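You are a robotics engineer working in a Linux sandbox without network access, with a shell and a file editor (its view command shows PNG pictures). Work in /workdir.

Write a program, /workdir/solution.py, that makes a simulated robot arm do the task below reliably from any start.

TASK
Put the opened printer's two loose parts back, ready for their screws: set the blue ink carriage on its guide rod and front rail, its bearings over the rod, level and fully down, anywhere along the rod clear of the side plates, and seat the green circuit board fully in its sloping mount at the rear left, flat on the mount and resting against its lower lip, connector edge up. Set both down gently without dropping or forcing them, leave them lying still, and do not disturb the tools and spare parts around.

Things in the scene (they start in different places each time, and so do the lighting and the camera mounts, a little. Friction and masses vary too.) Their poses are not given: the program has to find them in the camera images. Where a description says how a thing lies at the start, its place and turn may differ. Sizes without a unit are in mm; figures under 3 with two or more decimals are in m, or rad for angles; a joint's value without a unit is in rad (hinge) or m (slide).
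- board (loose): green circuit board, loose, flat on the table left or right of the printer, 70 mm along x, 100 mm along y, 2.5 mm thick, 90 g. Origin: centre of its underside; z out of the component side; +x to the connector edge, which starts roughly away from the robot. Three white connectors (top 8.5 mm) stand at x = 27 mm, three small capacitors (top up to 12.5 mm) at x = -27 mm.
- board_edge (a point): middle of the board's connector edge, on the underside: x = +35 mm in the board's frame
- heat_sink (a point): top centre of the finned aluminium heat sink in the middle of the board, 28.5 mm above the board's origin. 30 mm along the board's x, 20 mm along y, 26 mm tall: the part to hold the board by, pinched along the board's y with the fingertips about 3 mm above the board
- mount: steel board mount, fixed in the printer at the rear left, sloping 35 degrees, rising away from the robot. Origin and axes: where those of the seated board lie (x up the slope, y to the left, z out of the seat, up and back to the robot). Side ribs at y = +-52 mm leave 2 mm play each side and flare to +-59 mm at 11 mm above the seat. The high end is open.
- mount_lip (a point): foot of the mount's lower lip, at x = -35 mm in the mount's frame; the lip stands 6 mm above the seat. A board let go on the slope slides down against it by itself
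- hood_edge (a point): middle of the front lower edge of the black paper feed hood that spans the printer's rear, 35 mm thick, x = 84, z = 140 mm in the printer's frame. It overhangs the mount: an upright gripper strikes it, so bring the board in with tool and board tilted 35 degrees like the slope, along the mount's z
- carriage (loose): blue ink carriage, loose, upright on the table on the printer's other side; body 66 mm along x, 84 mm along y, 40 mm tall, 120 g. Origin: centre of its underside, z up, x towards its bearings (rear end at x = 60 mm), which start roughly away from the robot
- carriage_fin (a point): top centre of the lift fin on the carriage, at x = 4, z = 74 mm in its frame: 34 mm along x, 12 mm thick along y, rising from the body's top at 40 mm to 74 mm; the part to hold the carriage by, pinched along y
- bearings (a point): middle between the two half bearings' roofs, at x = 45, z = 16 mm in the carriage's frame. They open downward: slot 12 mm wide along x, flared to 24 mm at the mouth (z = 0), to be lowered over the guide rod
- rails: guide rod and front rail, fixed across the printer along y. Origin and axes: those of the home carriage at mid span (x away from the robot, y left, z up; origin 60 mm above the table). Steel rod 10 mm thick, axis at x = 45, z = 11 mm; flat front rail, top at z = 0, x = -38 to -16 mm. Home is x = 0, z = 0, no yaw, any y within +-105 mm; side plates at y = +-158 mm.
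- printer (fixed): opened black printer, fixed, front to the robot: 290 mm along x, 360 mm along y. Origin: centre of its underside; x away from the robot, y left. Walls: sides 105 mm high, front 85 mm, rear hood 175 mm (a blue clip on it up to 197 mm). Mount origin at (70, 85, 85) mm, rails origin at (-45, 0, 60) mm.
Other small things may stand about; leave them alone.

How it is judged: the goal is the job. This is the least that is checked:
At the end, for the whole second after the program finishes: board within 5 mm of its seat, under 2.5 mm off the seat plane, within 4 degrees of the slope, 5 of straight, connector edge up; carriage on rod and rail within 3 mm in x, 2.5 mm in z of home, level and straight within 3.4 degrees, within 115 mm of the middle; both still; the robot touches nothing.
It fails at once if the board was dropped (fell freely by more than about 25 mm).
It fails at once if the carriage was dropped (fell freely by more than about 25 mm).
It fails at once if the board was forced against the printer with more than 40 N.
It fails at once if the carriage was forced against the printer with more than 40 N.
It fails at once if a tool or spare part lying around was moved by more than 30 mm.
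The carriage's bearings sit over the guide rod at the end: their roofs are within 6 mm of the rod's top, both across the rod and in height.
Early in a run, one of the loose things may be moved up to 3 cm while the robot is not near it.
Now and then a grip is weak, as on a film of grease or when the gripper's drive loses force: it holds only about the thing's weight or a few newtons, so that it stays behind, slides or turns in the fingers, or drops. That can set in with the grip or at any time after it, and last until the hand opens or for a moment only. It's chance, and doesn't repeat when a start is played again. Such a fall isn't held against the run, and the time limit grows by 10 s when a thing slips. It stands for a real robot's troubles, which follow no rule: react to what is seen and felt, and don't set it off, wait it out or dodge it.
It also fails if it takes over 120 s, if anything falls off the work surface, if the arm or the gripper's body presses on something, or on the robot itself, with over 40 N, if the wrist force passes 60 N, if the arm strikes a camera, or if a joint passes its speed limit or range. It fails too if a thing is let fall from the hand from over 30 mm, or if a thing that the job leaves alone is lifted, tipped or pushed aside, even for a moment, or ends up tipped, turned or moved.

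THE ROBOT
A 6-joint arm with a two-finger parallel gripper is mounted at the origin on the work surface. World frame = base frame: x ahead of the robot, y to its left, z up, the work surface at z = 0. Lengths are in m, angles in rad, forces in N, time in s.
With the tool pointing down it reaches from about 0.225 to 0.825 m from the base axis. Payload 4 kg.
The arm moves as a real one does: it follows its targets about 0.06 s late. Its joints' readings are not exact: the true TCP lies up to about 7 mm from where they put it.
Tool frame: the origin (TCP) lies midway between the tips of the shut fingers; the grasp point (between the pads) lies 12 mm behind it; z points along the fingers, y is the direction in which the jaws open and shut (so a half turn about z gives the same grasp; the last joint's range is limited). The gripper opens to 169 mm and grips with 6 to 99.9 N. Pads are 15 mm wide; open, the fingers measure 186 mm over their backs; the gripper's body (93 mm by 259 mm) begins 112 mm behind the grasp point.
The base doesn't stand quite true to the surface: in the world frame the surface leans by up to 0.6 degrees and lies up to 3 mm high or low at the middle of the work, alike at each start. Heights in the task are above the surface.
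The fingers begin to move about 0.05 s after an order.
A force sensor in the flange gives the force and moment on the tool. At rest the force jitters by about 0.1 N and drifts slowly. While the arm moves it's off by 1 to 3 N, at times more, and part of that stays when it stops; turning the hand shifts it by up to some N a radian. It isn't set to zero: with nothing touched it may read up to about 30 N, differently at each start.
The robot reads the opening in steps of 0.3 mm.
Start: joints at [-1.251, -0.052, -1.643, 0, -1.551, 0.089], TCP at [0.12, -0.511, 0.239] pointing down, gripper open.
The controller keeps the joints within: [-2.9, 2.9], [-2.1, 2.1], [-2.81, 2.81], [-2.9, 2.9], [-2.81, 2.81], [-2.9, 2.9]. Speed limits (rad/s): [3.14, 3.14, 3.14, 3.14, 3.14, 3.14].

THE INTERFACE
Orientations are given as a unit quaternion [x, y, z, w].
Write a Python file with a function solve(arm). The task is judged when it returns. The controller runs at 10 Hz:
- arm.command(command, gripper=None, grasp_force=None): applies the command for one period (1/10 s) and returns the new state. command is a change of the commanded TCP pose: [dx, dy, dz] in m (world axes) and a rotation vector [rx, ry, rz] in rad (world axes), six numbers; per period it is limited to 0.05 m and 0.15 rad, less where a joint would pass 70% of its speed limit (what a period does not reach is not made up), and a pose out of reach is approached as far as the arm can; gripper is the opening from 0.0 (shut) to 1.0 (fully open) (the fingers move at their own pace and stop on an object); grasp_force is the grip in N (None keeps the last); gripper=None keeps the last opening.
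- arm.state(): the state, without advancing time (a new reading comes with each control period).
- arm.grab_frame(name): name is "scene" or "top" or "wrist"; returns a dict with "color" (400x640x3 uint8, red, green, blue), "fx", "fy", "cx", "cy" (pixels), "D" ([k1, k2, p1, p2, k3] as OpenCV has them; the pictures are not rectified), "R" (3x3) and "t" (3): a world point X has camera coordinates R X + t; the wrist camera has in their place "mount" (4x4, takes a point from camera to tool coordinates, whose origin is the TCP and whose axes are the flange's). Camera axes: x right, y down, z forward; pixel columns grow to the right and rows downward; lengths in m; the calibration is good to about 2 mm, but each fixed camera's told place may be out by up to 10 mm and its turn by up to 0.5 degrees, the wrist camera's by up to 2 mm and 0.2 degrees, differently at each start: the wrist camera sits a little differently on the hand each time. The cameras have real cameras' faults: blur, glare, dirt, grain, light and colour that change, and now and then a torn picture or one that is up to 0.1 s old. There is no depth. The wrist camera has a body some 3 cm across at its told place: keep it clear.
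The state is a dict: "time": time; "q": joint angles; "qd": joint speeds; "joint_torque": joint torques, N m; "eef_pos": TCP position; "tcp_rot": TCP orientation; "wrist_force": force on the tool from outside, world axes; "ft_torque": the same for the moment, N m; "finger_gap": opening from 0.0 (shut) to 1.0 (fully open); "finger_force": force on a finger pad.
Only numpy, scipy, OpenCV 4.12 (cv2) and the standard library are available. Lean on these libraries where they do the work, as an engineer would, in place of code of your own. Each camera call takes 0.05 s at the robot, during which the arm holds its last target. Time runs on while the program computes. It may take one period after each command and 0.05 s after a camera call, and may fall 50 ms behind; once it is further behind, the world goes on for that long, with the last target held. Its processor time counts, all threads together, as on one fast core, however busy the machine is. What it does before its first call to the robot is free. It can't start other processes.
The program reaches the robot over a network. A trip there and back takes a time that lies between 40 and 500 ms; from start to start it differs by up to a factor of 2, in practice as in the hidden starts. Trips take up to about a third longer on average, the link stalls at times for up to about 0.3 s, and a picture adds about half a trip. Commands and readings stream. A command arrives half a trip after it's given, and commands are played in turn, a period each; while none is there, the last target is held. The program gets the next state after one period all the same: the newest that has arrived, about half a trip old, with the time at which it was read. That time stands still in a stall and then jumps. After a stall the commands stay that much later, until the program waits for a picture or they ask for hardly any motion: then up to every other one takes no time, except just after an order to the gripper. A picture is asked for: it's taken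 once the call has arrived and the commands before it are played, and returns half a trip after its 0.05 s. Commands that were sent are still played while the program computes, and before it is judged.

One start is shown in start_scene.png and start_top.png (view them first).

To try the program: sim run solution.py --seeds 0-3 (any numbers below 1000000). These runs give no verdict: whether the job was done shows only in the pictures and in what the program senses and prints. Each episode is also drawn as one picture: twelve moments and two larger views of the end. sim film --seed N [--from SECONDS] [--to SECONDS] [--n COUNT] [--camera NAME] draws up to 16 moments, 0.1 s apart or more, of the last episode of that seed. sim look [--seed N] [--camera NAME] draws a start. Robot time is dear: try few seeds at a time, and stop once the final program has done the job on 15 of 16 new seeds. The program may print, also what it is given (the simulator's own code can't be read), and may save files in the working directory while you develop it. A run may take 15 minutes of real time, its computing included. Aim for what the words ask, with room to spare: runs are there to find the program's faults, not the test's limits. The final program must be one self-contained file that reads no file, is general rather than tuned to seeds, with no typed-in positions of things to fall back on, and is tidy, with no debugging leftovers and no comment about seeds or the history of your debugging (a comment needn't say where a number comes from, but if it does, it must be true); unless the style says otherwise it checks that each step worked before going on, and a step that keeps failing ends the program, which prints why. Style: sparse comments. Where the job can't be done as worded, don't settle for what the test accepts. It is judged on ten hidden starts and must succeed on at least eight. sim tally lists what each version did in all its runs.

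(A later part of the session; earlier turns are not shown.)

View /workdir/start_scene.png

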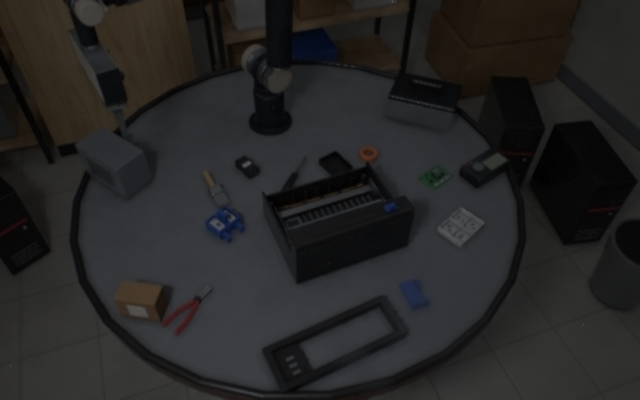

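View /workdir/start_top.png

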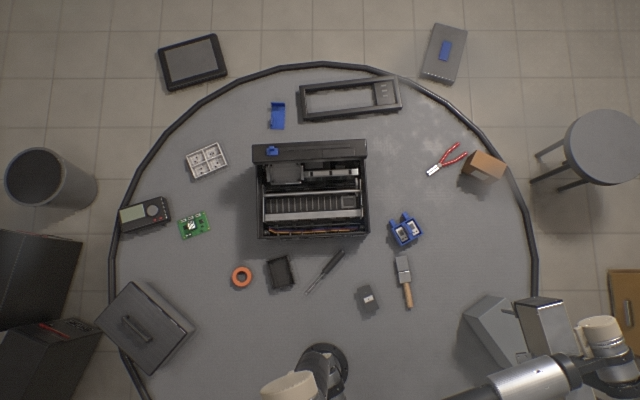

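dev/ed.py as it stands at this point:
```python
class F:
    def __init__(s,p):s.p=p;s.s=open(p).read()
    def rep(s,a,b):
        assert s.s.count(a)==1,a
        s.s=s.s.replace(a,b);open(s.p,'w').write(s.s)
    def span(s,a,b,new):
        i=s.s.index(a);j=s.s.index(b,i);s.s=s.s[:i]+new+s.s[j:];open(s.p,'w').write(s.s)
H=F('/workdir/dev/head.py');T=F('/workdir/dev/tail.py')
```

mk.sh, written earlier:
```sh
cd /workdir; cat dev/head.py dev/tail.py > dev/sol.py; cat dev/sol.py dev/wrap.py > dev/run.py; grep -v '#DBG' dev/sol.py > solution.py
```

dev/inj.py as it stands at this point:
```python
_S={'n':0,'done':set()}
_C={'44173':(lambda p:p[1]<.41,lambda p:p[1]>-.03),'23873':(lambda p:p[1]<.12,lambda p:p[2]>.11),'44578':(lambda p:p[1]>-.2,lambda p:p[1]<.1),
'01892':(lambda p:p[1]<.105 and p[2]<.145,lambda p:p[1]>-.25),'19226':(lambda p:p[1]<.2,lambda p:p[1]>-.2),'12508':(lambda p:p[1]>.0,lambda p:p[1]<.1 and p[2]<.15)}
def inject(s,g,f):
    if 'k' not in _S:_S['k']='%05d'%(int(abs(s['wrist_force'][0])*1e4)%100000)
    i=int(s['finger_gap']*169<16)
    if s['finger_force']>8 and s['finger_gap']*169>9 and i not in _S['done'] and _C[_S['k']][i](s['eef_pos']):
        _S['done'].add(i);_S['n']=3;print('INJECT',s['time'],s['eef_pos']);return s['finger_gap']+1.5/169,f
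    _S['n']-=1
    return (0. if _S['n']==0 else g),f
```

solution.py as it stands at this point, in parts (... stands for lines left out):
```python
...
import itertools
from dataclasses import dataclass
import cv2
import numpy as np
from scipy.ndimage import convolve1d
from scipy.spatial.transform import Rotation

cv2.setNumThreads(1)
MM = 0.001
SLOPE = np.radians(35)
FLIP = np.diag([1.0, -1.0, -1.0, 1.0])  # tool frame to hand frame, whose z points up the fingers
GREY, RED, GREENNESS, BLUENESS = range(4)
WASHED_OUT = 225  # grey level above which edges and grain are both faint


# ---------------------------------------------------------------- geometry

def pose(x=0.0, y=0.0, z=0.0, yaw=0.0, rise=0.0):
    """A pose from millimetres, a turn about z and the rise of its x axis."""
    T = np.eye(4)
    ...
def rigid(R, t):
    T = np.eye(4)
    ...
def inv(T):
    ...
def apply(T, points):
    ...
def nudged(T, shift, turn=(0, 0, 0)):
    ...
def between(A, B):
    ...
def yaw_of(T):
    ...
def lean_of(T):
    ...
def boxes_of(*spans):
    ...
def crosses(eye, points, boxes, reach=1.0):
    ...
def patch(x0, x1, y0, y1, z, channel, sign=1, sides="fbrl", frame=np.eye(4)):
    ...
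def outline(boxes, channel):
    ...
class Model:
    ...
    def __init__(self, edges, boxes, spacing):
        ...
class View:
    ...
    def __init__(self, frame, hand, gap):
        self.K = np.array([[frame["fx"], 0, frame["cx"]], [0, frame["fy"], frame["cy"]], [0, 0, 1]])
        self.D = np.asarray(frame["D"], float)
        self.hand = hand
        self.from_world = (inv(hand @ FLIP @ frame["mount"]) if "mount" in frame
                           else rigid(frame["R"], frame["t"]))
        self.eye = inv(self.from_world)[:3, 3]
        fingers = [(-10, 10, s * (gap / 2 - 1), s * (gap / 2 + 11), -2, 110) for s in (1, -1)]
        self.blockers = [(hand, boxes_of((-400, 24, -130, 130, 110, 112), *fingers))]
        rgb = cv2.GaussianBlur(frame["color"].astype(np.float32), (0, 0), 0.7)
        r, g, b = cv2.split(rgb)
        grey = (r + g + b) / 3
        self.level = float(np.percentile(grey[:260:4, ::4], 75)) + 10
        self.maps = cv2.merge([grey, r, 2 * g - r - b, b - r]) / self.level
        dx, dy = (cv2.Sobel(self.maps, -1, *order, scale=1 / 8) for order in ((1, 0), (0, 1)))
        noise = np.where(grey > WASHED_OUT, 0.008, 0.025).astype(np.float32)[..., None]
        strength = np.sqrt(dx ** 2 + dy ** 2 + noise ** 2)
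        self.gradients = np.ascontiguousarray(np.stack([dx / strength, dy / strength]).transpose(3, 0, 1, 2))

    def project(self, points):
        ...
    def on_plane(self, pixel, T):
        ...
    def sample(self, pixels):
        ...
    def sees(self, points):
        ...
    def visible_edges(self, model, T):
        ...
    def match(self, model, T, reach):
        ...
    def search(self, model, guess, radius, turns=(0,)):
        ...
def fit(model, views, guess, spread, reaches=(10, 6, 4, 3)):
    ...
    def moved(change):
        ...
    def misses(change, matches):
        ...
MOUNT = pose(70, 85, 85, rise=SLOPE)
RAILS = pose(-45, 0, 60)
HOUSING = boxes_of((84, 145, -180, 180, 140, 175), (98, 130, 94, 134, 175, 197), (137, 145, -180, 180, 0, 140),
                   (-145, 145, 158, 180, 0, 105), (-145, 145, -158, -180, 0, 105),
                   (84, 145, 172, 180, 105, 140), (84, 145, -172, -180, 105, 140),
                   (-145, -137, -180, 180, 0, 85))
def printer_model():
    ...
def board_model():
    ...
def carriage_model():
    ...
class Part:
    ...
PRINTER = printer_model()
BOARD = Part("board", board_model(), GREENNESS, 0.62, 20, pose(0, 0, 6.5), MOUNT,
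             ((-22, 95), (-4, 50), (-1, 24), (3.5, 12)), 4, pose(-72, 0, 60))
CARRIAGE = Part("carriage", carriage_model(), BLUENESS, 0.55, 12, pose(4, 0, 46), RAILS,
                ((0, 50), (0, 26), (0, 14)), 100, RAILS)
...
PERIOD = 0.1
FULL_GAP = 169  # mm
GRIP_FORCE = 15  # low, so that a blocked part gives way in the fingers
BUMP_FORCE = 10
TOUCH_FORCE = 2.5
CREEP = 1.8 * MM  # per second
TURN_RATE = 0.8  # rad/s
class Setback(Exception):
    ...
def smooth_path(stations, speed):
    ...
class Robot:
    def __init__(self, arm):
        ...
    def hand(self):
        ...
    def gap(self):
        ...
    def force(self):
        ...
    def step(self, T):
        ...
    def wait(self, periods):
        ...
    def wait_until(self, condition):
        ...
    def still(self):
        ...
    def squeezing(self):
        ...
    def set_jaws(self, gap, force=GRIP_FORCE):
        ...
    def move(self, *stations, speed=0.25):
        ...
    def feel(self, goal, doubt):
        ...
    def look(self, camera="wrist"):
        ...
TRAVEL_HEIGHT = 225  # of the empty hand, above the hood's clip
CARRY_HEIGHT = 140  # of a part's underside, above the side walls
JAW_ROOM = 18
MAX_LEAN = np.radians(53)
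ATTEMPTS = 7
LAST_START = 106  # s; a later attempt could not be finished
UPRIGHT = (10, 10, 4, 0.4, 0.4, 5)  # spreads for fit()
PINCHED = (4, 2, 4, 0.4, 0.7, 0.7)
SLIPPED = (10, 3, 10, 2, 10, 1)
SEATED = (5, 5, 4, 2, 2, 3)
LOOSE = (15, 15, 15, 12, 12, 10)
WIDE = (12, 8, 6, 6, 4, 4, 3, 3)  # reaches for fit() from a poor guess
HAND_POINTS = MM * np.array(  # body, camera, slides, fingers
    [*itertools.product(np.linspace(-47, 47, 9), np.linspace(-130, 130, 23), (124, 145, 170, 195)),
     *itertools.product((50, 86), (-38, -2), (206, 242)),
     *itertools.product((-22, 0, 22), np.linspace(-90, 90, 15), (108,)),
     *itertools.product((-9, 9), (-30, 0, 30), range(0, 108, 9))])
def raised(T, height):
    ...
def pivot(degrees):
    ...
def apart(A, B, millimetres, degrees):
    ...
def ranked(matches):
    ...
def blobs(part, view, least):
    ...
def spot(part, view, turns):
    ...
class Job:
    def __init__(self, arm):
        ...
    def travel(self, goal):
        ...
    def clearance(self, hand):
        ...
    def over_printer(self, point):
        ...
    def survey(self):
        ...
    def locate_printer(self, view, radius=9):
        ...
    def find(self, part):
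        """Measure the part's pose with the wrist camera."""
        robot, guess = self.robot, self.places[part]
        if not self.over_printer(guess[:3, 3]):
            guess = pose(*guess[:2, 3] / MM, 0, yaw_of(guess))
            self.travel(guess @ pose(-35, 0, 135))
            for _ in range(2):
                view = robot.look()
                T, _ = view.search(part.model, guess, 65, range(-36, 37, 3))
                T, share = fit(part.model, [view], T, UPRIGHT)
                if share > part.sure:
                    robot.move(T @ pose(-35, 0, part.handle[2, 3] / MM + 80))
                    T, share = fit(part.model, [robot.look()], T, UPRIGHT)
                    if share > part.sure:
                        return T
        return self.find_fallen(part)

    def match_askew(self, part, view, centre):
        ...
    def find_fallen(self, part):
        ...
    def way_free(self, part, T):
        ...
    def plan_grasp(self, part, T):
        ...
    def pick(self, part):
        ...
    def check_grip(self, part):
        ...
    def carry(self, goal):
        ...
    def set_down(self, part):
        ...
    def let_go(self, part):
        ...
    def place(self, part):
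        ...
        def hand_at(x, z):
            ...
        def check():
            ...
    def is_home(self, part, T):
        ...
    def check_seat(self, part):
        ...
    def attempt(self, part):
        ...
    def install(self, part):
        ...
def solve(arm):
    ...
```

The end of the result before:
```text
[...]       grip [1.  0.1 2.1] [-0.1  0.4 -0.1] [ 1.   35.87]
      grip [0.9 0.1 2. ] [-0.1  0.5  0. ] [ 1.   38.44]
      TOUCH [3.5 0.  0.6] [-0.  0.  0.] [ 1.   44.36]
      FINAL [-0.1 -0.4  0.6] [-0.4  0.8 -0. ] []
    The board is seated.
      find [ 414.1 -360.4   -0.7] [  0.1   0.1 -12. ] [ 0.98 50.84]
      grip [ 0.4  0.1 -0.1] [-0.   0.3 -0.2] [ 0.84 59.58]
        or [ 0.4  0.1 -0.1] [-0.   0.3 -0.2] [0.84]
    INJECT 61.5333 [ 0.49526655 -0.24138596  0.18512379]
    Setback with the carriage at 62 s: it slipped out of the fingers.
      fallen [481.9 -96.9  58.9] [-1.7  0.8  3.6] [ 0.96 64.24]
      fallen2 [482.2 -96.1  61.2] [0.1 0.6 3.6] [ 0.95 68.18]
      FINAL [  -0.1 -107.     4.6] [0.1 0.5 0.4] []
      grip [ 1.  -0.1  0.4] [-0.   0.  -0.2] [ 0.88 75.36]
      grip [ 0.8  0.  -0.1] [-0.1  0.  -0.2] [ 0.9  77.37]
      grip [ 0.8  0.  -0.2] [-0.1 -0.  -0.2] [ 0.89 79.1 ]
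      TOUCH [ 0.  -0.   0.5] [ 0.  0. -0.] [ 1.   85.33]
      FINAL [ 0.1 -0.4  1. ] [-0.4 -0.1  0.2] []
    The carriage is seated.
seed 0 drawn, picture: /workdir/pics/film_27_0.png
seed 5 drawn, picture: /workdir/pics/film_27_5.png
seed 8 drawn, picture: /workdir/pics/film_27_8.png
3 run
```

```bash
cd /workdir/dev; python3 - <<'E'
from ed import *
T.rep("""            if share > part.sure:
                return T
        else:""","""            if share > part.sure:
                if self.over_printer(T[:3, 3]):
                    view.blockers.append((T, part.model.boxes))
                    self.locate_printer(view)
                return T
        else:""")
E
cd ..; sh dev/mk.sh; sed -i "s/lambda p:p\[1\]<.105 and p\[2\]<.145,lambda p:p\[1\]>-.25/lambda p:p[1]<.105 and p[2]<.128,lambda p:False/" dev/inj.py;  cat dev/run.py dev/inj.py > dev/runi.py; sim run dev/runi.py --seeds 8 | grep -v -e gap -e near -e '  printer'; sed -n '/^@dataclass/,$p' solution.py
```

```text
seed 8: ran (77.52 s, 2.84 s of it while the program computed)
  peaks (forces smoothed over 0.04 s; joint_speed as a share of its limit): {'wrist_N': 16.38, 'joint_speed': 0.35}
  printed:
    log 01892
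      find [469.7 364.7   0.2] [-0.  -0.  -0.6] [1.   8.04]
      grip [-0.   0.1 -0.3] [ 0.  -0.1 -0.1] [ 0.98 16.92]
      grip [-0.   0.1 -2.8] [-0.   0.2 -0.3] [ 0.99 19.83]
    INJECT 21.375 [0.54824883 0.10053027 0.12731549]
      grip [-6.2  2.3 -2.1] [-0.   0.2 -0.2] [ 0.14 22.45]
        or [-6.2  2.3 -2.1] [-0.   0.2 -0.2] [0.14]
    Setback with the board at 23 s: it slipped out of the fingers.
      fallen [545.7  99.1  65.5] [  0.6 -36.9   3.1] [ 0.79 25.01]
      fallen2 [542.7  97.4  60.8] [ -0.6 -29.5   3.1] [ 0.94 28.34]
      FINAL [-47.4  -1.3   7.5] [-0.6  5.2 -0.1] []
      grip [0.9 0.4 0.7] [ 0.1 -0.   0.1] [ 0.99 36.16]
      grip [1.1 0.3 1. ] [0.2 0.1 0.1] [ 0.99 37.71]
      grip [0.9 0.3 0.8] [0.2 0.1 0.2] [ 0.99 40.31]
      TOUCH [ 3.5 -0.   0.4] [0. 0. 0.] [ 1.   46.41]
      FINAL [-0.2 -0.7  0.2] [-0.1  1.   0. ] []
    The board is seated.
      find [ 414.2 -360.3   -0.8] [  0.1   0.1 -12. ] [ 0.98 52.85]
      grip [ 0.4  0.1 -0. ] [-0.   0.3 -0.2] [ 0.84 61.54]
        or [ 0.4  0.1 -0. ] [-0.   0.3 -0.2] [0.84]
      grip [0.4 0.  0.3] [-0.   0.4 -0.2] [ 0.9  65.29]
      grip [0.4 0.1 0.3] [-0.   0.5 -0.2] [ 0.9  66.97]
      TOUCH [ 0.  0. -0.] [-0.  0.  0.] [ 1.   73.25]
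      FINAL [ 0.5 -0.5  1.2] [-0.5 -0.1 -0. ] []
    The carriage is seated.
seed 8 drawn, picture: /workdir/pics/film_28_8.png
1 run
@dataclass(eq=False)
class Part:
    name: str
    model: Model
    colour: int
    sure: float  # share of agreeing edges from which a fit is believed
    width: float  # between the jaws, mm
    handle: np.ndarray  # hand pose in the part's frame
    home: np.ndarray  # in the printer's frame
    way_in: tuple  # (x, z) stations in the home frame, mm
    play: float  # allowed along y at home, mm
    rest: np.ndarray  # where it can be set down for a fresh grip, in the printer's frame


PRINTER = printer_model()
BOARD = Part("board", board_model(), GREENNESS, 0.62, 20, pose(0, 0, 6.5), MOUNT,
             ((-22, 95), (-4, 50), (-1, 24), (3.5, 12)), 4, pose(-72, 0, 60))
CARRIAGE = Part("carriage", carriage_model(), BLUENESS, 0.55, 12, pose(4, 0, 46), RAILS,
                ((0, 50), (0, 26), (0, 14)), 100, RAILS)

# ---------------------------------------------------------------- the arm

PERIOD = 0.1
FULL_GAP = 169  # mm
GRIP_FORCE = 15  # low, so that a blocked part gives way in the fingers
BUMP_FORCE = 10
TOUCH_FORCE = 2.5
CREEP = 1.8 * MM  # per second
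TURN_RATE = 0.8  # rad/s


class Setback(Exception):
    """A step did not work."""


def smooth_path(stations, speed):
    """One pose per period through the stations, with rounded corners and soft ends."""
    knots = np.array([np.append(T[:3, 3], Rotation.from_matrix(T[:3, :3]).as_euler("ZYX")) for T in stations])
    lengths, angles = np.linalg.norm(np.diff(knots, axis=0).reshape(-1, 2, 3), axis=2).T
    times = np.append(0, np.cumsum(np.maximum(lengths / speed, angles / TURN_RATE) + 1e-6))
    count = int(np.ceil(times[-1] / PERIOD))
    ticks = np.arange(-1, count + 3) * times[-1] / count
    path = np.stack([np.interp(ticks, times, k) for k in knots.T], 1)
    path = convolve1d(path, np.array([1, 2, 2, 2, 1]) / 8, axis=0, mode="nearest")
    return [rigid(Rotation.from_euler("ZYX", knot[3:]).as_matrix(), knot[:3]) for knot in path]


class Robot:
    def __init__(self, arm):
        self.arm = arm
        self.state = arm.state()
        self.target = self.hand
        self.held = None

    @property
    def hand(self):
        return rigid(Rotation.from_quat(self.state["tcp_rot"]).as_matrix(), self.state["eef_pos"]) @ FLIP

    @property
    def gap(self):
        return self.state["finger_gap"] * FULL_GAP

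    @property
    def force(self):
        return np.array(self.state["wrist_force"])

    def step(self, T):
        self.state = self.arm.command(np.concatenate(between(self.target, T)))
        self.target = T
        if self.held and self.gap < self.held.width / 2:
            self.held = None
            raise Setback("it slipped out of the fingers")

    def wait(self, periods):
        for _ in range(periods):
            self.step(self.target)

    def wait_until(self, condition):
        self.wait(3)
        for _ in range(15):
            if condition():
                return True
            self.wait(1)
        return False

    def still(self):
        return np.abs(self.state["qd"]).max() < 0.025

    def squeezing(self):
        return self.state["finger_force"] > 0.75 * GRIP_FORCE

    def set_jaws(self, gap, force=GRIP_FORCE):
        self.state = self.arm.command(np.zeros(6), gripper=gap / FULL_GAP, grasp_force=force)

    def move(self, *stations, speed=0.25):
        """Pass through the stations; back off if the hand bumps into something."""
        start, rest, trail, strained = self.target, self.force, [self.target] * 3, 0
        for T in smooth_path((start, *stations), speed):
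            self.step(T)
            sensor_error = 30 * speed + 12 * np.linalg.norm(between(start, T)[1])
            strained = strained + 1 if np.linalg.norm(self.force - rest) > BUMP_FORCE + sensor_error else 0
            if strained > (3 if speed > 0.2 else 0):
                for back in smooth_path((T, trail[-3]), 0.3):
                    self.step(back)
                raise Setback("the hand bumped into something")
            if not strained:
                trail.append(self.hand)

    def feel(self, goal, doubt):
        """Approach the goal, creeping from doubt mm before it; stop at a touch and say if one came."""
        self.wait_until(self.still)
        start, origin, rest = self.target, self.hand[:3, 3], self.force
        shift, turn = between(start, goal)
        length, gone, overtime, stamp = np.linalg.norm(shift), 0, 0, None
        while overtime < 5:
            if self.state["time"] != stamp:  # stand still while the link stalls
                overtime += gone == length
                gone = min(length, gone + PERIOD * np.clip(1.1 * (length - gone - doubt * MM), CREEP, 0.012))
            stamp = self.state["time"]
            self.step(nudged(start, shift * gone / length, turn * gone / length))
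            if np.linalg.norm(self.force - rest) > TOUCH_FORCE:
                gone = (self.hand[:3, 3] - origin) @ shift / length - 0.3 * MM
                self.step(nudged(start, shift * gone / length, turn * gone / length))
                self.wait(2)
                return True
        return False

    def look(self, camera="wrist"):
        self.wait(3)
        for _ in range(3):
            frame = self.arm.grab_frame(camera)
            self.state = self.arm.state()
            if self.still():
                break
        shift, turn = between(self.target, self.hand)
        if np.linalg.norm(shift) > MM or np.linalg.norm(turn) > 0.003:
            self.target = self.hand
        return View(frame, self.hand, self.gap)


# ---------------------------------------------------------------- the job

TRAVEL_HEIGHT = 225  # of the empty hand, above the hood's clip
CARRY_HEIGHT = 140  # of a part's underside, above the side walls
JAW_ROOM = 18
MAX_LEAN = np.radians(53)
ATTEMPTS = 7
LAST_START = 106  # s; a later attempt could not be finished
UPRIGHT = (10, 10, 4, 0.4, 0.4, 5)  # spreads for fit()
PINCHED = (4, 2, 4, 0.4, 0.7, 0.7)
SLIPPED = (10, 3, 10, 2, 10, 1)
SEATED = (5, 5, 4, 2, 2, 3)
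LOOSE = (15, 15, 15, 12, 12, 10)
WIDE = (12, 8, 6, 6, 4, 4, 3, 3)  # reaches for fit() from a poor guess
HAND_POINTS = MM * np.array(  # body, camera, slides, fingers
    [*itertools.product(np.linspace(-47, 47, 9), np.linspace(-130, 130, 23), (124, 145, 170, 195)),
     *itertools.product((50, 86), (-38, -2), (206, 242)),
     *itertools.product((-22, 0, 22), np.linspace(-90, 90, 15), (108,)),
     *itertools.product((-9, 9), (-30, 0, 30), range(0, 108, 9))])


def raised(T, height):
    return nudged(T, [0, 0, max(0, height * MM - T[2, 3])])


def pivot(degrees):
    """A turn of the hand frame about the line through the pads."""
    return pose(z=12, rise=np.radians(degrees)) @ pose(z=-12)


def apart(A, B, millimetres, degrees):
    shift, turn = between(A, B)
    return np.linalg.norm(shift) > millimetres * MM or np.linalg.norm(turn) > np.radians(degrees)


def ranked(matches):
    """(pose, score) pairs, best first."""
    return sorted(matches, key=lambda match: -match[1])


def blobs(part, view, least):
    """Centres of the largest patches of the part's colour."""
    colour = view.maps[..., part.colour]
    colour = cv2.GaussianBlur(colour - np.median(colour[:260:4, ::4]), (0, 0), 1.5)
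    mask = cv2.morphologyEx((colour > 0.15).astype(np.uint8), cv2.MORPH_CLOSE, np.ones((7, 7), np.uint8))
    _, _, stats, centres = cv2.connectedComponentsWithStats(mask)
    areas = stats[1:, cv2.CC_STAT_AREA]
    return [centres[i + 1] for i in np.argsort(-areas)[:8] if areas[i] > least]


def spot(part, view, turns):
    """The part's rough pose on the table in a fixed camera's picture, or None."""
    matches = ranked(view.search(part.model, pose(*view.on_plane(centre, pose()) / MM), 45, turns)
                     for centre in blobs(part, view, 40))
    return matches[0][0] if matches and matches[0][1] > 0.47 else None


class Job:
    def __init__(self, arm):
        self.robot = Robot(arm)
        self.printer = None
        self.places = {}  # where each part is thought to lie
        self.grip = None  # the held part's pose in the hand frame

    def travel(self, goal):
        self.robot.move(raised(self.robot.target, TRAVEL_HEIGHT), raised(goal, TRAVEL_HEIGHT), goal, speed=0.3)

    def clearance(self, hand):
        """Distance in mm between the hand at this pose and the printer's housing."""
        points = apply(inv(self.printer) @ hand, HAND_POINTS)[:, None]
        return np.maximum(HOUSING[:, 0] - points, points - HOUSING[:, 1]).max(2).min() / MM

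    def over_printer(self, point):
        return (np.abs(apply(inv(self.printer), point)[:2]) < (0.145, 0.18)).all()

    def survey(self):
        for camera in ("top", "top", "scene", "top"):
            view = self.robot.look(camera)
            if self.printer is None:
                middle = view.on_plane(view.K[:2, 2], pose())
                T, _ = view.search(PRINTER, pose(*middle / MM), 280, range(-24, 25, 2))
                T, score = view.search(PRINTER, T, 20, (-1, 0, 1))
                if score > 0.55:
                    self.printer = T
            for part in (BOARD, CARRIAGE):
                if part not in self.places and (T := spot(part, view, range(-60, 61, 6))) is not None:
                    self.places[part] = T
            if self.printer is not None and len(self.places) == 2:
                break
        else:
            raise Setback("the fixed cameras do not show the printer and both parts")
        self.robot.set_jaws(BOARD.width + JAW_ROOM)
        self.travel(self.printer @ pose(-50, 20, TRAVEL_HEIGHT, rise=0.3))
        if not any(self.locate_printer(self.robot.look(), 45) for _ in range(3)):
            raise Setback("the wrist camera does not show the printer")

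    def locate_printer(self, view, radius=9):
        T, _ = view.search(PRINTER, self.printer, radius, (-2, -1, 0, 1, 2))
        T, share = fit(PRINTER, [view], pose(*T[:3, 3] / MM, yaw_of(T)), UPRIGHT, (6, 4, 3))
        if share > 0.55:
            self.printer = T
        return share > 0.55

    def find(self, part):
        """Measure the part's pose with the wrist camera."""
        robot, guess = self.robot, self.places[part]
        if not self.over_printer(guess[:3, 3]):
            guess = pose(*guess[:2, 3] / MM, 0, yaw_of(guess))
            self.travel(guess @ pose(-35, 0, 135))
            for _ in range(2):
                view = robot.look()
                T, _ = view.search(part.model, guess, 65, range(-36, 37, 3))
                T, share = fit(part.model, [view], T, UPRIGHT)
                if share > part.sure:
                    robot.move(T @ pose(-35, 0, part.handle[2, 3] / MM + 80))
                    T, share = fit(part.model, [robot.look()], T, UPRIGHT)
                    if share > part.sure:
                        return T
        return self.find_fallen(part)

    def match_askew(self, part, view, centre):
        """The best fit to a blob for a part that may lean any way: pose and share."""
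        inside = self.over_printer(view.on_plane(centre, pose(z=70)))
        guesses = []
        for height, roll, pitch in itertools.product((58, 85) if inside else (8,), (-20, 0, 20), (-30, 0, 24)):
            T = nudged(pose(yaw=yaw_of(self.printer)), 0, np.radians([roll, pitch, 0]))
            middle = apply(T, part.model.points.mean(0))
            T[:3, 3] = view.on_plane(centre, pose(z=height + middle[2] / MM)) - middle
            guesses.append(view.search(part.model, T, 30, range(-105, 106, 7)))
        return ranked(fit(part.model, [view], T, LOOSE, WIDE) for T, _ in ranked(guesses)[:5])[0]

    def find_fallen(self, part):
        """Look for the part around its last place; failing that, ask the fixed cameras."""
        robot = self.robot
        self.travel(pose(*self.places[part][:2, 3] / MM, TRAVEL_HEIGHT, yaw_of(self.printer), 0.15) @ pose(-45))
        view = robot.look()
        centres = [c for c in blobs(part, view, 900) if view.sees(view.on_plane(c, pose())[None])[0]]
        matches = ranked(self.match_askew(part, view, centre) for centre in centres[:2])
        if matches and matches[0][1] > 0.75 * part.sure:
            T = self.places[part] = matches[0][0]
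            viewpoints = [T @ part.handle @ pose(-35, 0, z) for z in (90, 130)]
            self.travel(next((V for V in viewpoints if lean_of(V) < MAX_LEAN and self.clearance(V) > 12), robot.target))
            view = robot.look()
            T, share = fit(part.model, [view], view.search(part.model, T, 15)[0], LOOSE, WIDE)
            if share > part.sure:
                if self.over_printer(T[:3, 3]):
                    view.blockers.append((T, part.model.boxes))
                    self.locate_printer(view)
                return T
        else:
            for camera in ("scene", "top"):
                if (T := spot(part, robot.look(camera), range(-120, 121, 8))) is not None:
                    self.places[part] = T
                    break
        raise Setback("it is not to be seen lying with its handle up")

    def way_free(self, part, T):
        """The shift that takes a fallen part out from under the rail or rod, or away from the outer wall."""
        local = inv(self.printer) @ T
        points = apply(local, part.model.points)
        if self.over_printer(T[:3, 3]):
            origin, up = local[:3, 3], local[:3, 2]
            ahead = np.cross([0, 1, 0], up) / np.hypot(up[0], up[2])
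            for x, z in ((-61, 60), (5, 73)):
                edge = np.array([x * MM, origin[1], z * MM])
                if (edge - origin) @ up > 5 * MM and (edge - origin) @ ahead < 0:
                    overlap = ((edge - points) @ ahead).max() + 5 * MM
                    if overlap > 0:
                        return self.printer[:3, :3] @ ahead * overlap
        elif (np.abs(points[:, :2]) < (0.145, 0.19)).all(1).any():
            return self.printer[:3, 1] * np.sign(local[1, 3]) * 10 * MM
        return np.zeros(3)

    def plan_grasp(self, part, T):
        """The squarest hand pose on the handle that clears the housing, here and at home."""
        bearing = np.arctan2(T[1, 3], T[0, 3])
        if lean_of(T) > MAX_LEAN or abs(yaw_of(T) - bearing) > 2.5:
            raise Setback("it lies too far turned for the hand")
        handles = [part.handle @ pose(z=abs(angle) / 9) @ pivot(angle) for angle in (0, 8, -8, 15, -15, 22)]
        for margin, handle in itertools.product((9, 4), handles):
            hands = [T @ handle @ pose(z=z) for z in (0, 30, 60)] + [self.printer @ part.home @ handle]
            if min(map(self.clearance, hands)) > margin:
                return handle
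        raise Setback("the printer's housing is in the hand's way")

    def pick(self, part):
        robot, T = self.robot, self.places[part]
        handle = self.plan_grasp(part, T)
        grasp = T @ handle
        if apart(robot.target, grasp @ pose(z=60), 60, 25):
            self.travel(grasp @ pose(z=60))
        robot.move(grasp @ pose(z=55), grasp @ pose(z=38), speed=0.15)
        robot.move(grasp @ pose(z=5), speed=0.05)
        if robot.feel(grasp, 0):
            robot.move(robot.target @ pose(z=2.5))
        robot.set_jaws(0)
        robot.wait_until(robot.squeezing)
        robot.wait(1)
        if abs(robot.gap - part.width) > 2.5 or not robot.squeezing():
            self.let_go(part)
            raise Setback("the fingers did not close firmly on its handle")
        robot.held, self.grip = part, inv(robot.target) @ T
        free = nudged(robot.target, self.way_free(part, T))
        robot.move(free @ pose(z=2), free @ pose(z=15), speed=0.04)
        if self.check_grip(part)[1] or not robot.squeezing():
            self.set_down(part)
            raise Setback("the grip gave way as it was lifted")

    def check_grip(self, part):
        """Measure the part in the fingers. Returns the view and whether the part has slipped."""
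        for _ in range(3):
            view = self.robot.look()
            expected = view.hand @ self.grip
            T, share = fit(part.model, [view], view.search(part.model, expected, 6)[0], PINCHED, (6, 4, 3))
            if share < 0.86:
                guesses = ranked(view.search(part.model, view.hand @ pivot(angle) @ pose(z=-slide) @ self.grip, 12)
                                 for angle in range(-36, 37, 12) for slide in (0, 9, 18))
                refits = [fit(part.model, [view], guess, SLIPPED, WIDE) for guess, _ in guesses[:3]]
                needed = max(share + min(0.14, (1 - share) * 0.6), part.sure)
                T, share = ranked([(T, share)] + [refit for refit in refits if refit[1] > needed])[0]
            if 0.4 < share < 0.8 and not apart(expected, T, 4, 3):
                T = expected  # a poor picture confirms the grip but does not refine it
            elif share < part.sure:
                continue
            self.grip = inv(view.hand) @ T
            view.blockers.append((T, part.model.boxes))
            return view, apart(expected, T, 6, 7)
        self.set_down(part)
        raise Setback("it is not to be seen in the fingers")

    def carry(self, goal):
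        """Take the hand to a goal in the printer, with the part coming in from the side along the rails."""
        here, there = (inv(self.printer) @ T @ self.grip for T in (self.robot.target, goal))
        route = []
        if np.linalg.norm((inv(there) @ here)[:2, 3]) > 0.035:
            out = here @ pose(z=np.clip(CARRY_HEIGHT - here[2, 3] / MM, 0, 60))
            route.append(raised(out, CARRY_HEIGHT))
            if abs(here[1, 3]) > 0.18:
                route.append(pose(-42, np.clip(here[1, 3] / MM, -270, 270), CARRY_HEIGHT))
            route.append(raised(there, CARRY_HEIGHT))
        self.robot.move(*(self.printer @ T @ inv(self.grip) for T in route), goal)

    def set_down(self, part):
        """Give up the grip: where the part was picked up if it is still there, else on the rails."""
        robot, T = self.robot, self.places[part]
        offset = np.linalg.norm(between(robot.target @ self.grip, T)[0])
        if offset > 0.04:
            goal = self.printer @ part.rest @ inv(self.grip)
            for _ in range(6):
                if self.clearance(goal) < 4:
                    goal = goal @ pivot(-6 * np.sign(goal[2, 0]))
            self.carry(nudged(goal, [0, 0, 0.04]))
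            robot.feel(nudged(goal, [0, 0, -0.005]), 8)
            self.places[part] = self.printer @ part.rest
        elif offset > 0.004:
            robot.feel(nudged(robot.target, -T[:3, 2] * (offset + 0.003)), 5)
        self.let_go(part)

    def let_go(self, part):
        robot = self.robot
        robot.held = self.grip = None
        robot.set_jaws(max(robot.gap, part.width) + JAW_ROOM)
        if not robot.wait_until(lambda: robot.gap > part.width + JAW_ROOM - 3):
            raise Setback("the fingers did not open")
        robot.move(robot.target @ pose(z=45), robot.target @ pose(-35, 0, 75), speed=0.12)

    def place(self, part):
        robot = self.robot

        def hand_at(x, z):
            return self.printer @ part.home @ pose(x, 0, z) @ inv(self.grip)

        def check():
            view, slipped = self.check_grip(part)
            if slipped:
                print(f"The {part.name} has slipped in the fingers.")
                robot.set_jaws(0, 2 * GRIP_FORCE)
                if self.clearance(hand_at(0, 0)) < 4 or lean_of(hand_at(0, 0)) > MAX_LEAN:
                    self.set_down(part)
                    raise Setback("it turned too far in the fingers")
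            return view

        first, *middle, last = part.way_in
        self.carry(hand_at(*first))
        for _ in range(3):
            if self.locate_printer(check()):
                break
            robot.move(robot.target @ pose(-10, -40, 10), speed=0.15)
        else:
            raise Setback("the wrist camera does not show the printer")
        if apart(robot.target, hand_at(*first), 8, 3):
            robot.move(hand_at(*first), speed=0.15)
        robot.move(*(hand_at(*station) for station in middle), speed=0.06)
        before = self.grip
        check()
        if not apart(before, self.grip, 2, 2):
            self.grip = before  # measured in the same picture as the printer
        robot.move(hand_at(*last), speed=0.025)
        touched = robot.feel(hand_at(last[0], -6), 9)
        reached = robot.target @ self.grip
        height = (inv(self.printer @ part.home) @ reached)[2, 3] / MM
        if not touched or height > 4.5:
            self.check_grip(part)
            reached = robot.target @ self.grip
            if apart(reached, self.printer @ part.home, 6, 8):
                robot.move(robot.target @ pose(z=15), speed=0.03)
                raise Setback("it did not come down on its seat")
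        self.places[part] = reached
        self.let_go(part)

    def is_home(self, part, T):
        error = inv(self.printer @ part.home) @ T
        return (np.abs(error[:3, 3]) / MM < (2.5, part.play, 3)).all() and not apart(error, pose(), np.inf, 3)

    def check_seat(self, part):
        for _ in range(3):
            view = self.robot.look()
            T, _ = view.search(part.model, self.places[part], 12)
            T, share = fit(part.model, [view], T, SEATED, (6, 4, 3))
            view.blockers.append((T, part.model.boxes))
            if share > part.sure and self.locate_printer(view) and self.is_home(part, T):
                return
            self.robot.move(self.robot.target @ pose(-10, -50, 15), speed=0.15)
        raise Setback("it does not lie in its seat")

    def attempt(self, part):
        if not self.robot.held:
            self.robot.set_jaws(part.width + JAW_ROOM)
            self.places[part] = self.find(part)
            if self.is_home(part, self.places[part]):
                return
            self.pick(part)
        self.place(part)
        self.check_seat(part)

    def install(self, part):
        robot = self.robot
        for _ in range(ATTEMPTS):
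            try:
                self.attempt(part)
                print(f"The {part.name} is seated.")
                return
            except Setback as setback:
                reason = setback
                print(f"Setback with the {part.name} at {robot.state['time']:.0f} s: {reason}.")
            if not robot.held and self.grip is not None:
                self.places[part], self.grip = robot.hand @ self.grip, None
            if robot.state["time"] > LAST_START:
                break
        if robot.held:
            self.set_down(part)
        raise Setback(f"no attempts or time left for the {part.name}; at the last one, {reason}")


def solve(arm):
    job = Job(arm)
    try:
        job.survey()
        job.install(BOARD)
        job.install(CARRIAGE)
    except Setback as setback:
        print(f"Stopped: {setback}.")
```

```bash
cd /workdir/dev; python3 - <<'E'
from ed import *
H.span("def fit(","\n\nMOUNT =",'''def fit(model, view, guess, spread, reaches=(6, 4, 3)):
    """Robust edge fit near a guess, with its spread along and about its own axes in mm and degrees.
    Returns the pose and the share of the edge points in sight that agree with it."""
    stiffness = 1 / (np.array(spread) * np.repeat([MM, np.pi / 180], 3)) ** 2

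    def moved(change):
        return guess @ nudged(np.eye(4), change[:3], change[3:])

    def misses(change):
        return ((view.project(apply(moved(change), model.points[index])) - places) * normals).sum(1)

    change = np.zeros(6)
    for reach in reaches:
        index, places, normals, found = view.match(model, moved(change), reach)
        if found.sum() < 25:
            return guess, 0.0
        miss = misses(change)
        J = np.stack([misses(change + d) - miss for d in np.eye(6) * 1e-5], 1) / 1e-5
        for scale in np.array([0.6, 0.4, 0.3, 0.3]) * reach:
            weight = 0.3 * found / (1 + (miss / scale) ** 2) ** 2 / scale ** 2
            change -= np.linalg.solve((J.T * weight) @ J + np.diag(stiffness),
                                      (J.T * weight) @ miss + stiffness * change)
            miss = misses(change)
    return moved(change), np.sum(found & (np.abs(miss) < 1.3)) / max(len(found), 70)
''')
H.rep("grey[:260:4","grey[:CLEAR_ROWS:4")
H.rep("WASHED_OUT = ","CLEAR_ROWS = 260  # picture rows above the gripper's body\nWASHED_OUT = ")
T.rep("colour[:260:4","colour[:CLEAR_ROWS:4")
T.rep("fit(part.model, [view], T, UPRIGHT)","fit(part.model, view, T, UPRIGHT, WIDE)")
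T.rep("[robot.look()], T, UPRIGHT)","robot.look(), T, UPRIGHT, WIDE)")
T.s=T.s.replace("[view]","view").replace(", (6, 4, 3))",")")
T.rep("""            self.travel(next((V for V in viewpoints if lean_of(V) < MAX_LEAN and self.clearance(V) > 12), robot.target))
""","""            viewpoints = [V for V in viewpoints if lean_of(V) < MAX_LEAN and self.clearance(V) > 12]
            if viewpoints:
                self.travel(viewpoints[0])
""")
T.rep("""self.is_home(part, T):
                return
""","""self.is_home(part, T):
                self.places[part] = T
                return
""")
T.rep("""                print(f"The {part.name} is seated.")
""","""                x, y, z = (inv(self.printer @ part.home) @ self.places[part])[:3, 3] / MM
                print(f"The {part.name} is seated, seen at ({x:.1f}, {y:.1f}, {z:.1f}) mm from home.")
""")
T.rep("225  # of the","225  # mm, of the");T.rep("140  # of a","140  # mm, of a")
E
cd ..; sh dev/mk.sh; sim run solution.py --seeds 100-107
cat > dev/ends.py <<'E'
import sys,cv2,glob,numpy as np,os
L=[]
for s in range(int(sys.argv[1]),int(sys.argv[2])+1):
    im=cv2.imread(max(glob.glob(f'pics/film_*_{s}.png'),key=os.path.getmtime))[675:1060]
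    L.append(cv2.putText(cv2.resize(im,None,fx=.8,fy=.8,interpolation=cv2.INTER_AREA),str(s),(5,295),0,.8,(0,0,255),2))
cv2.imwrite('dev/a.png',np.vstack([np.hstack(L[i:i+2]) for i in range(0,len(L),2)]))
E
python3 dev/ends.py 100 107
```

View /workdir/dev/a.png

```text
seed 100: ran (70.95 s, 1.66 s of it while the program computed)
  peaks (forces smoothed over 0.04 s; joint_speed as a share of its limit): {'wrist_N': 8.53, 'joint_speed': 0.29}
  printed:
    Setback with the board at 18 s: the grip gave way as it was lifted.
    The board is seated, seen at (-0.6, 0.1, 0.0) mm from home.
    The carriage is seated, seen at (0.8, -0.5, 0.7) mm from home.
seed 101: ran (55.91 s, 1.34 s of it while the program computed)
  peaks (forces smoothed over 0.04 s; joint_speed as a share of its limit): {'wrist_N': 12.21, 'joint_speed': 0.25}
  printed:
    The board is seated, seen at (-0.5, -0.6, 0.1) mm from home.
    The carriage is seated, seen at (0.4, 0.3, 1.0) mm from home.
seed 102: ran (61.94 s, 1.28 s of it while the program computed)
  peaks (forces smoothed over 0.04 s; joint_speed as a share of its limit): {'wrist_N': 11.16, 'joint_speed': 0.34}
  printed:
    The board is seated, seen at (-0.4, -0.7, -0.5) mm from home.
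    The carriage is seated, seen at (-0.4, 8.4, 0.5) mm from home.
seed 103: ran (57.48 s, 1.08 s of it while the program computed)
  peaks (forces smoothed over 0.04 s; joint_speed as a share of its limit): {'wrist_N': 11.91, 'joint_speed': 0.32}
  printed:
    The board is seated, seen at (-0.2, -1.1, 0.1) mm from home.
    The carriage is seated, seen at (0.5, -0.1, 1.0) mm from home.
seed 104: ran (55.68 s, 1.4 s of it while the program computed)
  peaks (forces smoothed over 0.04 s; joint_speed as a share of its limit): {'wrist_N': 10.35, 'joint_speed': 0.31}
  printed:
    The board is seated, seen at (-0.3, -0.8, 0.2) mm from home.
    The carriage is seated, seen at (0.6, -0.5, 1.5) mm from home.
seed 105: ran (73.19 s, 2.67 s of it while the program computed)
  peaks (forces smoothed over 0.04 s; joint_speed as a share of its limit): {'wrist_N': 4.19, 'joint_speed': 0.31}
  printed:
    The board is seated, seen at (-0.2, 0.5, 1.0) mm from home.
    Setback with the carriage at 42 s: the grip gave way as it was lifted.
    Setback with the carriage at 62 s: it did not come down on its seat.
    The carriage is seated, seen at (2.3, 0.1, 2.2) mm from home.
seed 106: ran (57.33 s, 1.37 s of it while the program computed)
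  peaks (forces smoothed over 0.04 s; joint_speed as a share of its limit): {'wrist_N': 12.84, 'joint_speed': 0.3}
  printed:
    The board is seated, seen at (-0.2, -0.3, 0.9) mm from home.
    The carriage is seated, seen at (0.8, 0.2, 0.2) mm from home.
seed 107: ran (55.95 s, 1.23 s of it while the program computed)
  peaks (forces smoothed over 0.04 s; joint_speed as a share of its limit): {'wrist_N': 8.39, 'joint_speed': 0.34}
  printed:
    The board is seated, seen at (-0.3, 0.2, -1.0) mm from home.
    The carriage is seated, seen at (1.0, 0.2, 1.6) mm from home.
seed 100 drawn, picture: /workdir/pics/film_36_100.png
seed 101 drawn, picture: /workdir/pics/film_36_101.png
seed 102 drawn, picture: /workdir/pics/film_36_102.png
seed 103 drawn, picture: /workdir/pics/film_36_103.png
seed 104 drawn, picture: /workdir/pics/film_36_104.png
seed 105 drawn, picture: /workdir/pics/film_36_105.png
seed 106 drawn, picture: /workdir/pics/film_36_106.png
seed 107 drawn, picture: /workdir/pics/film_36_107.png
8 run
```

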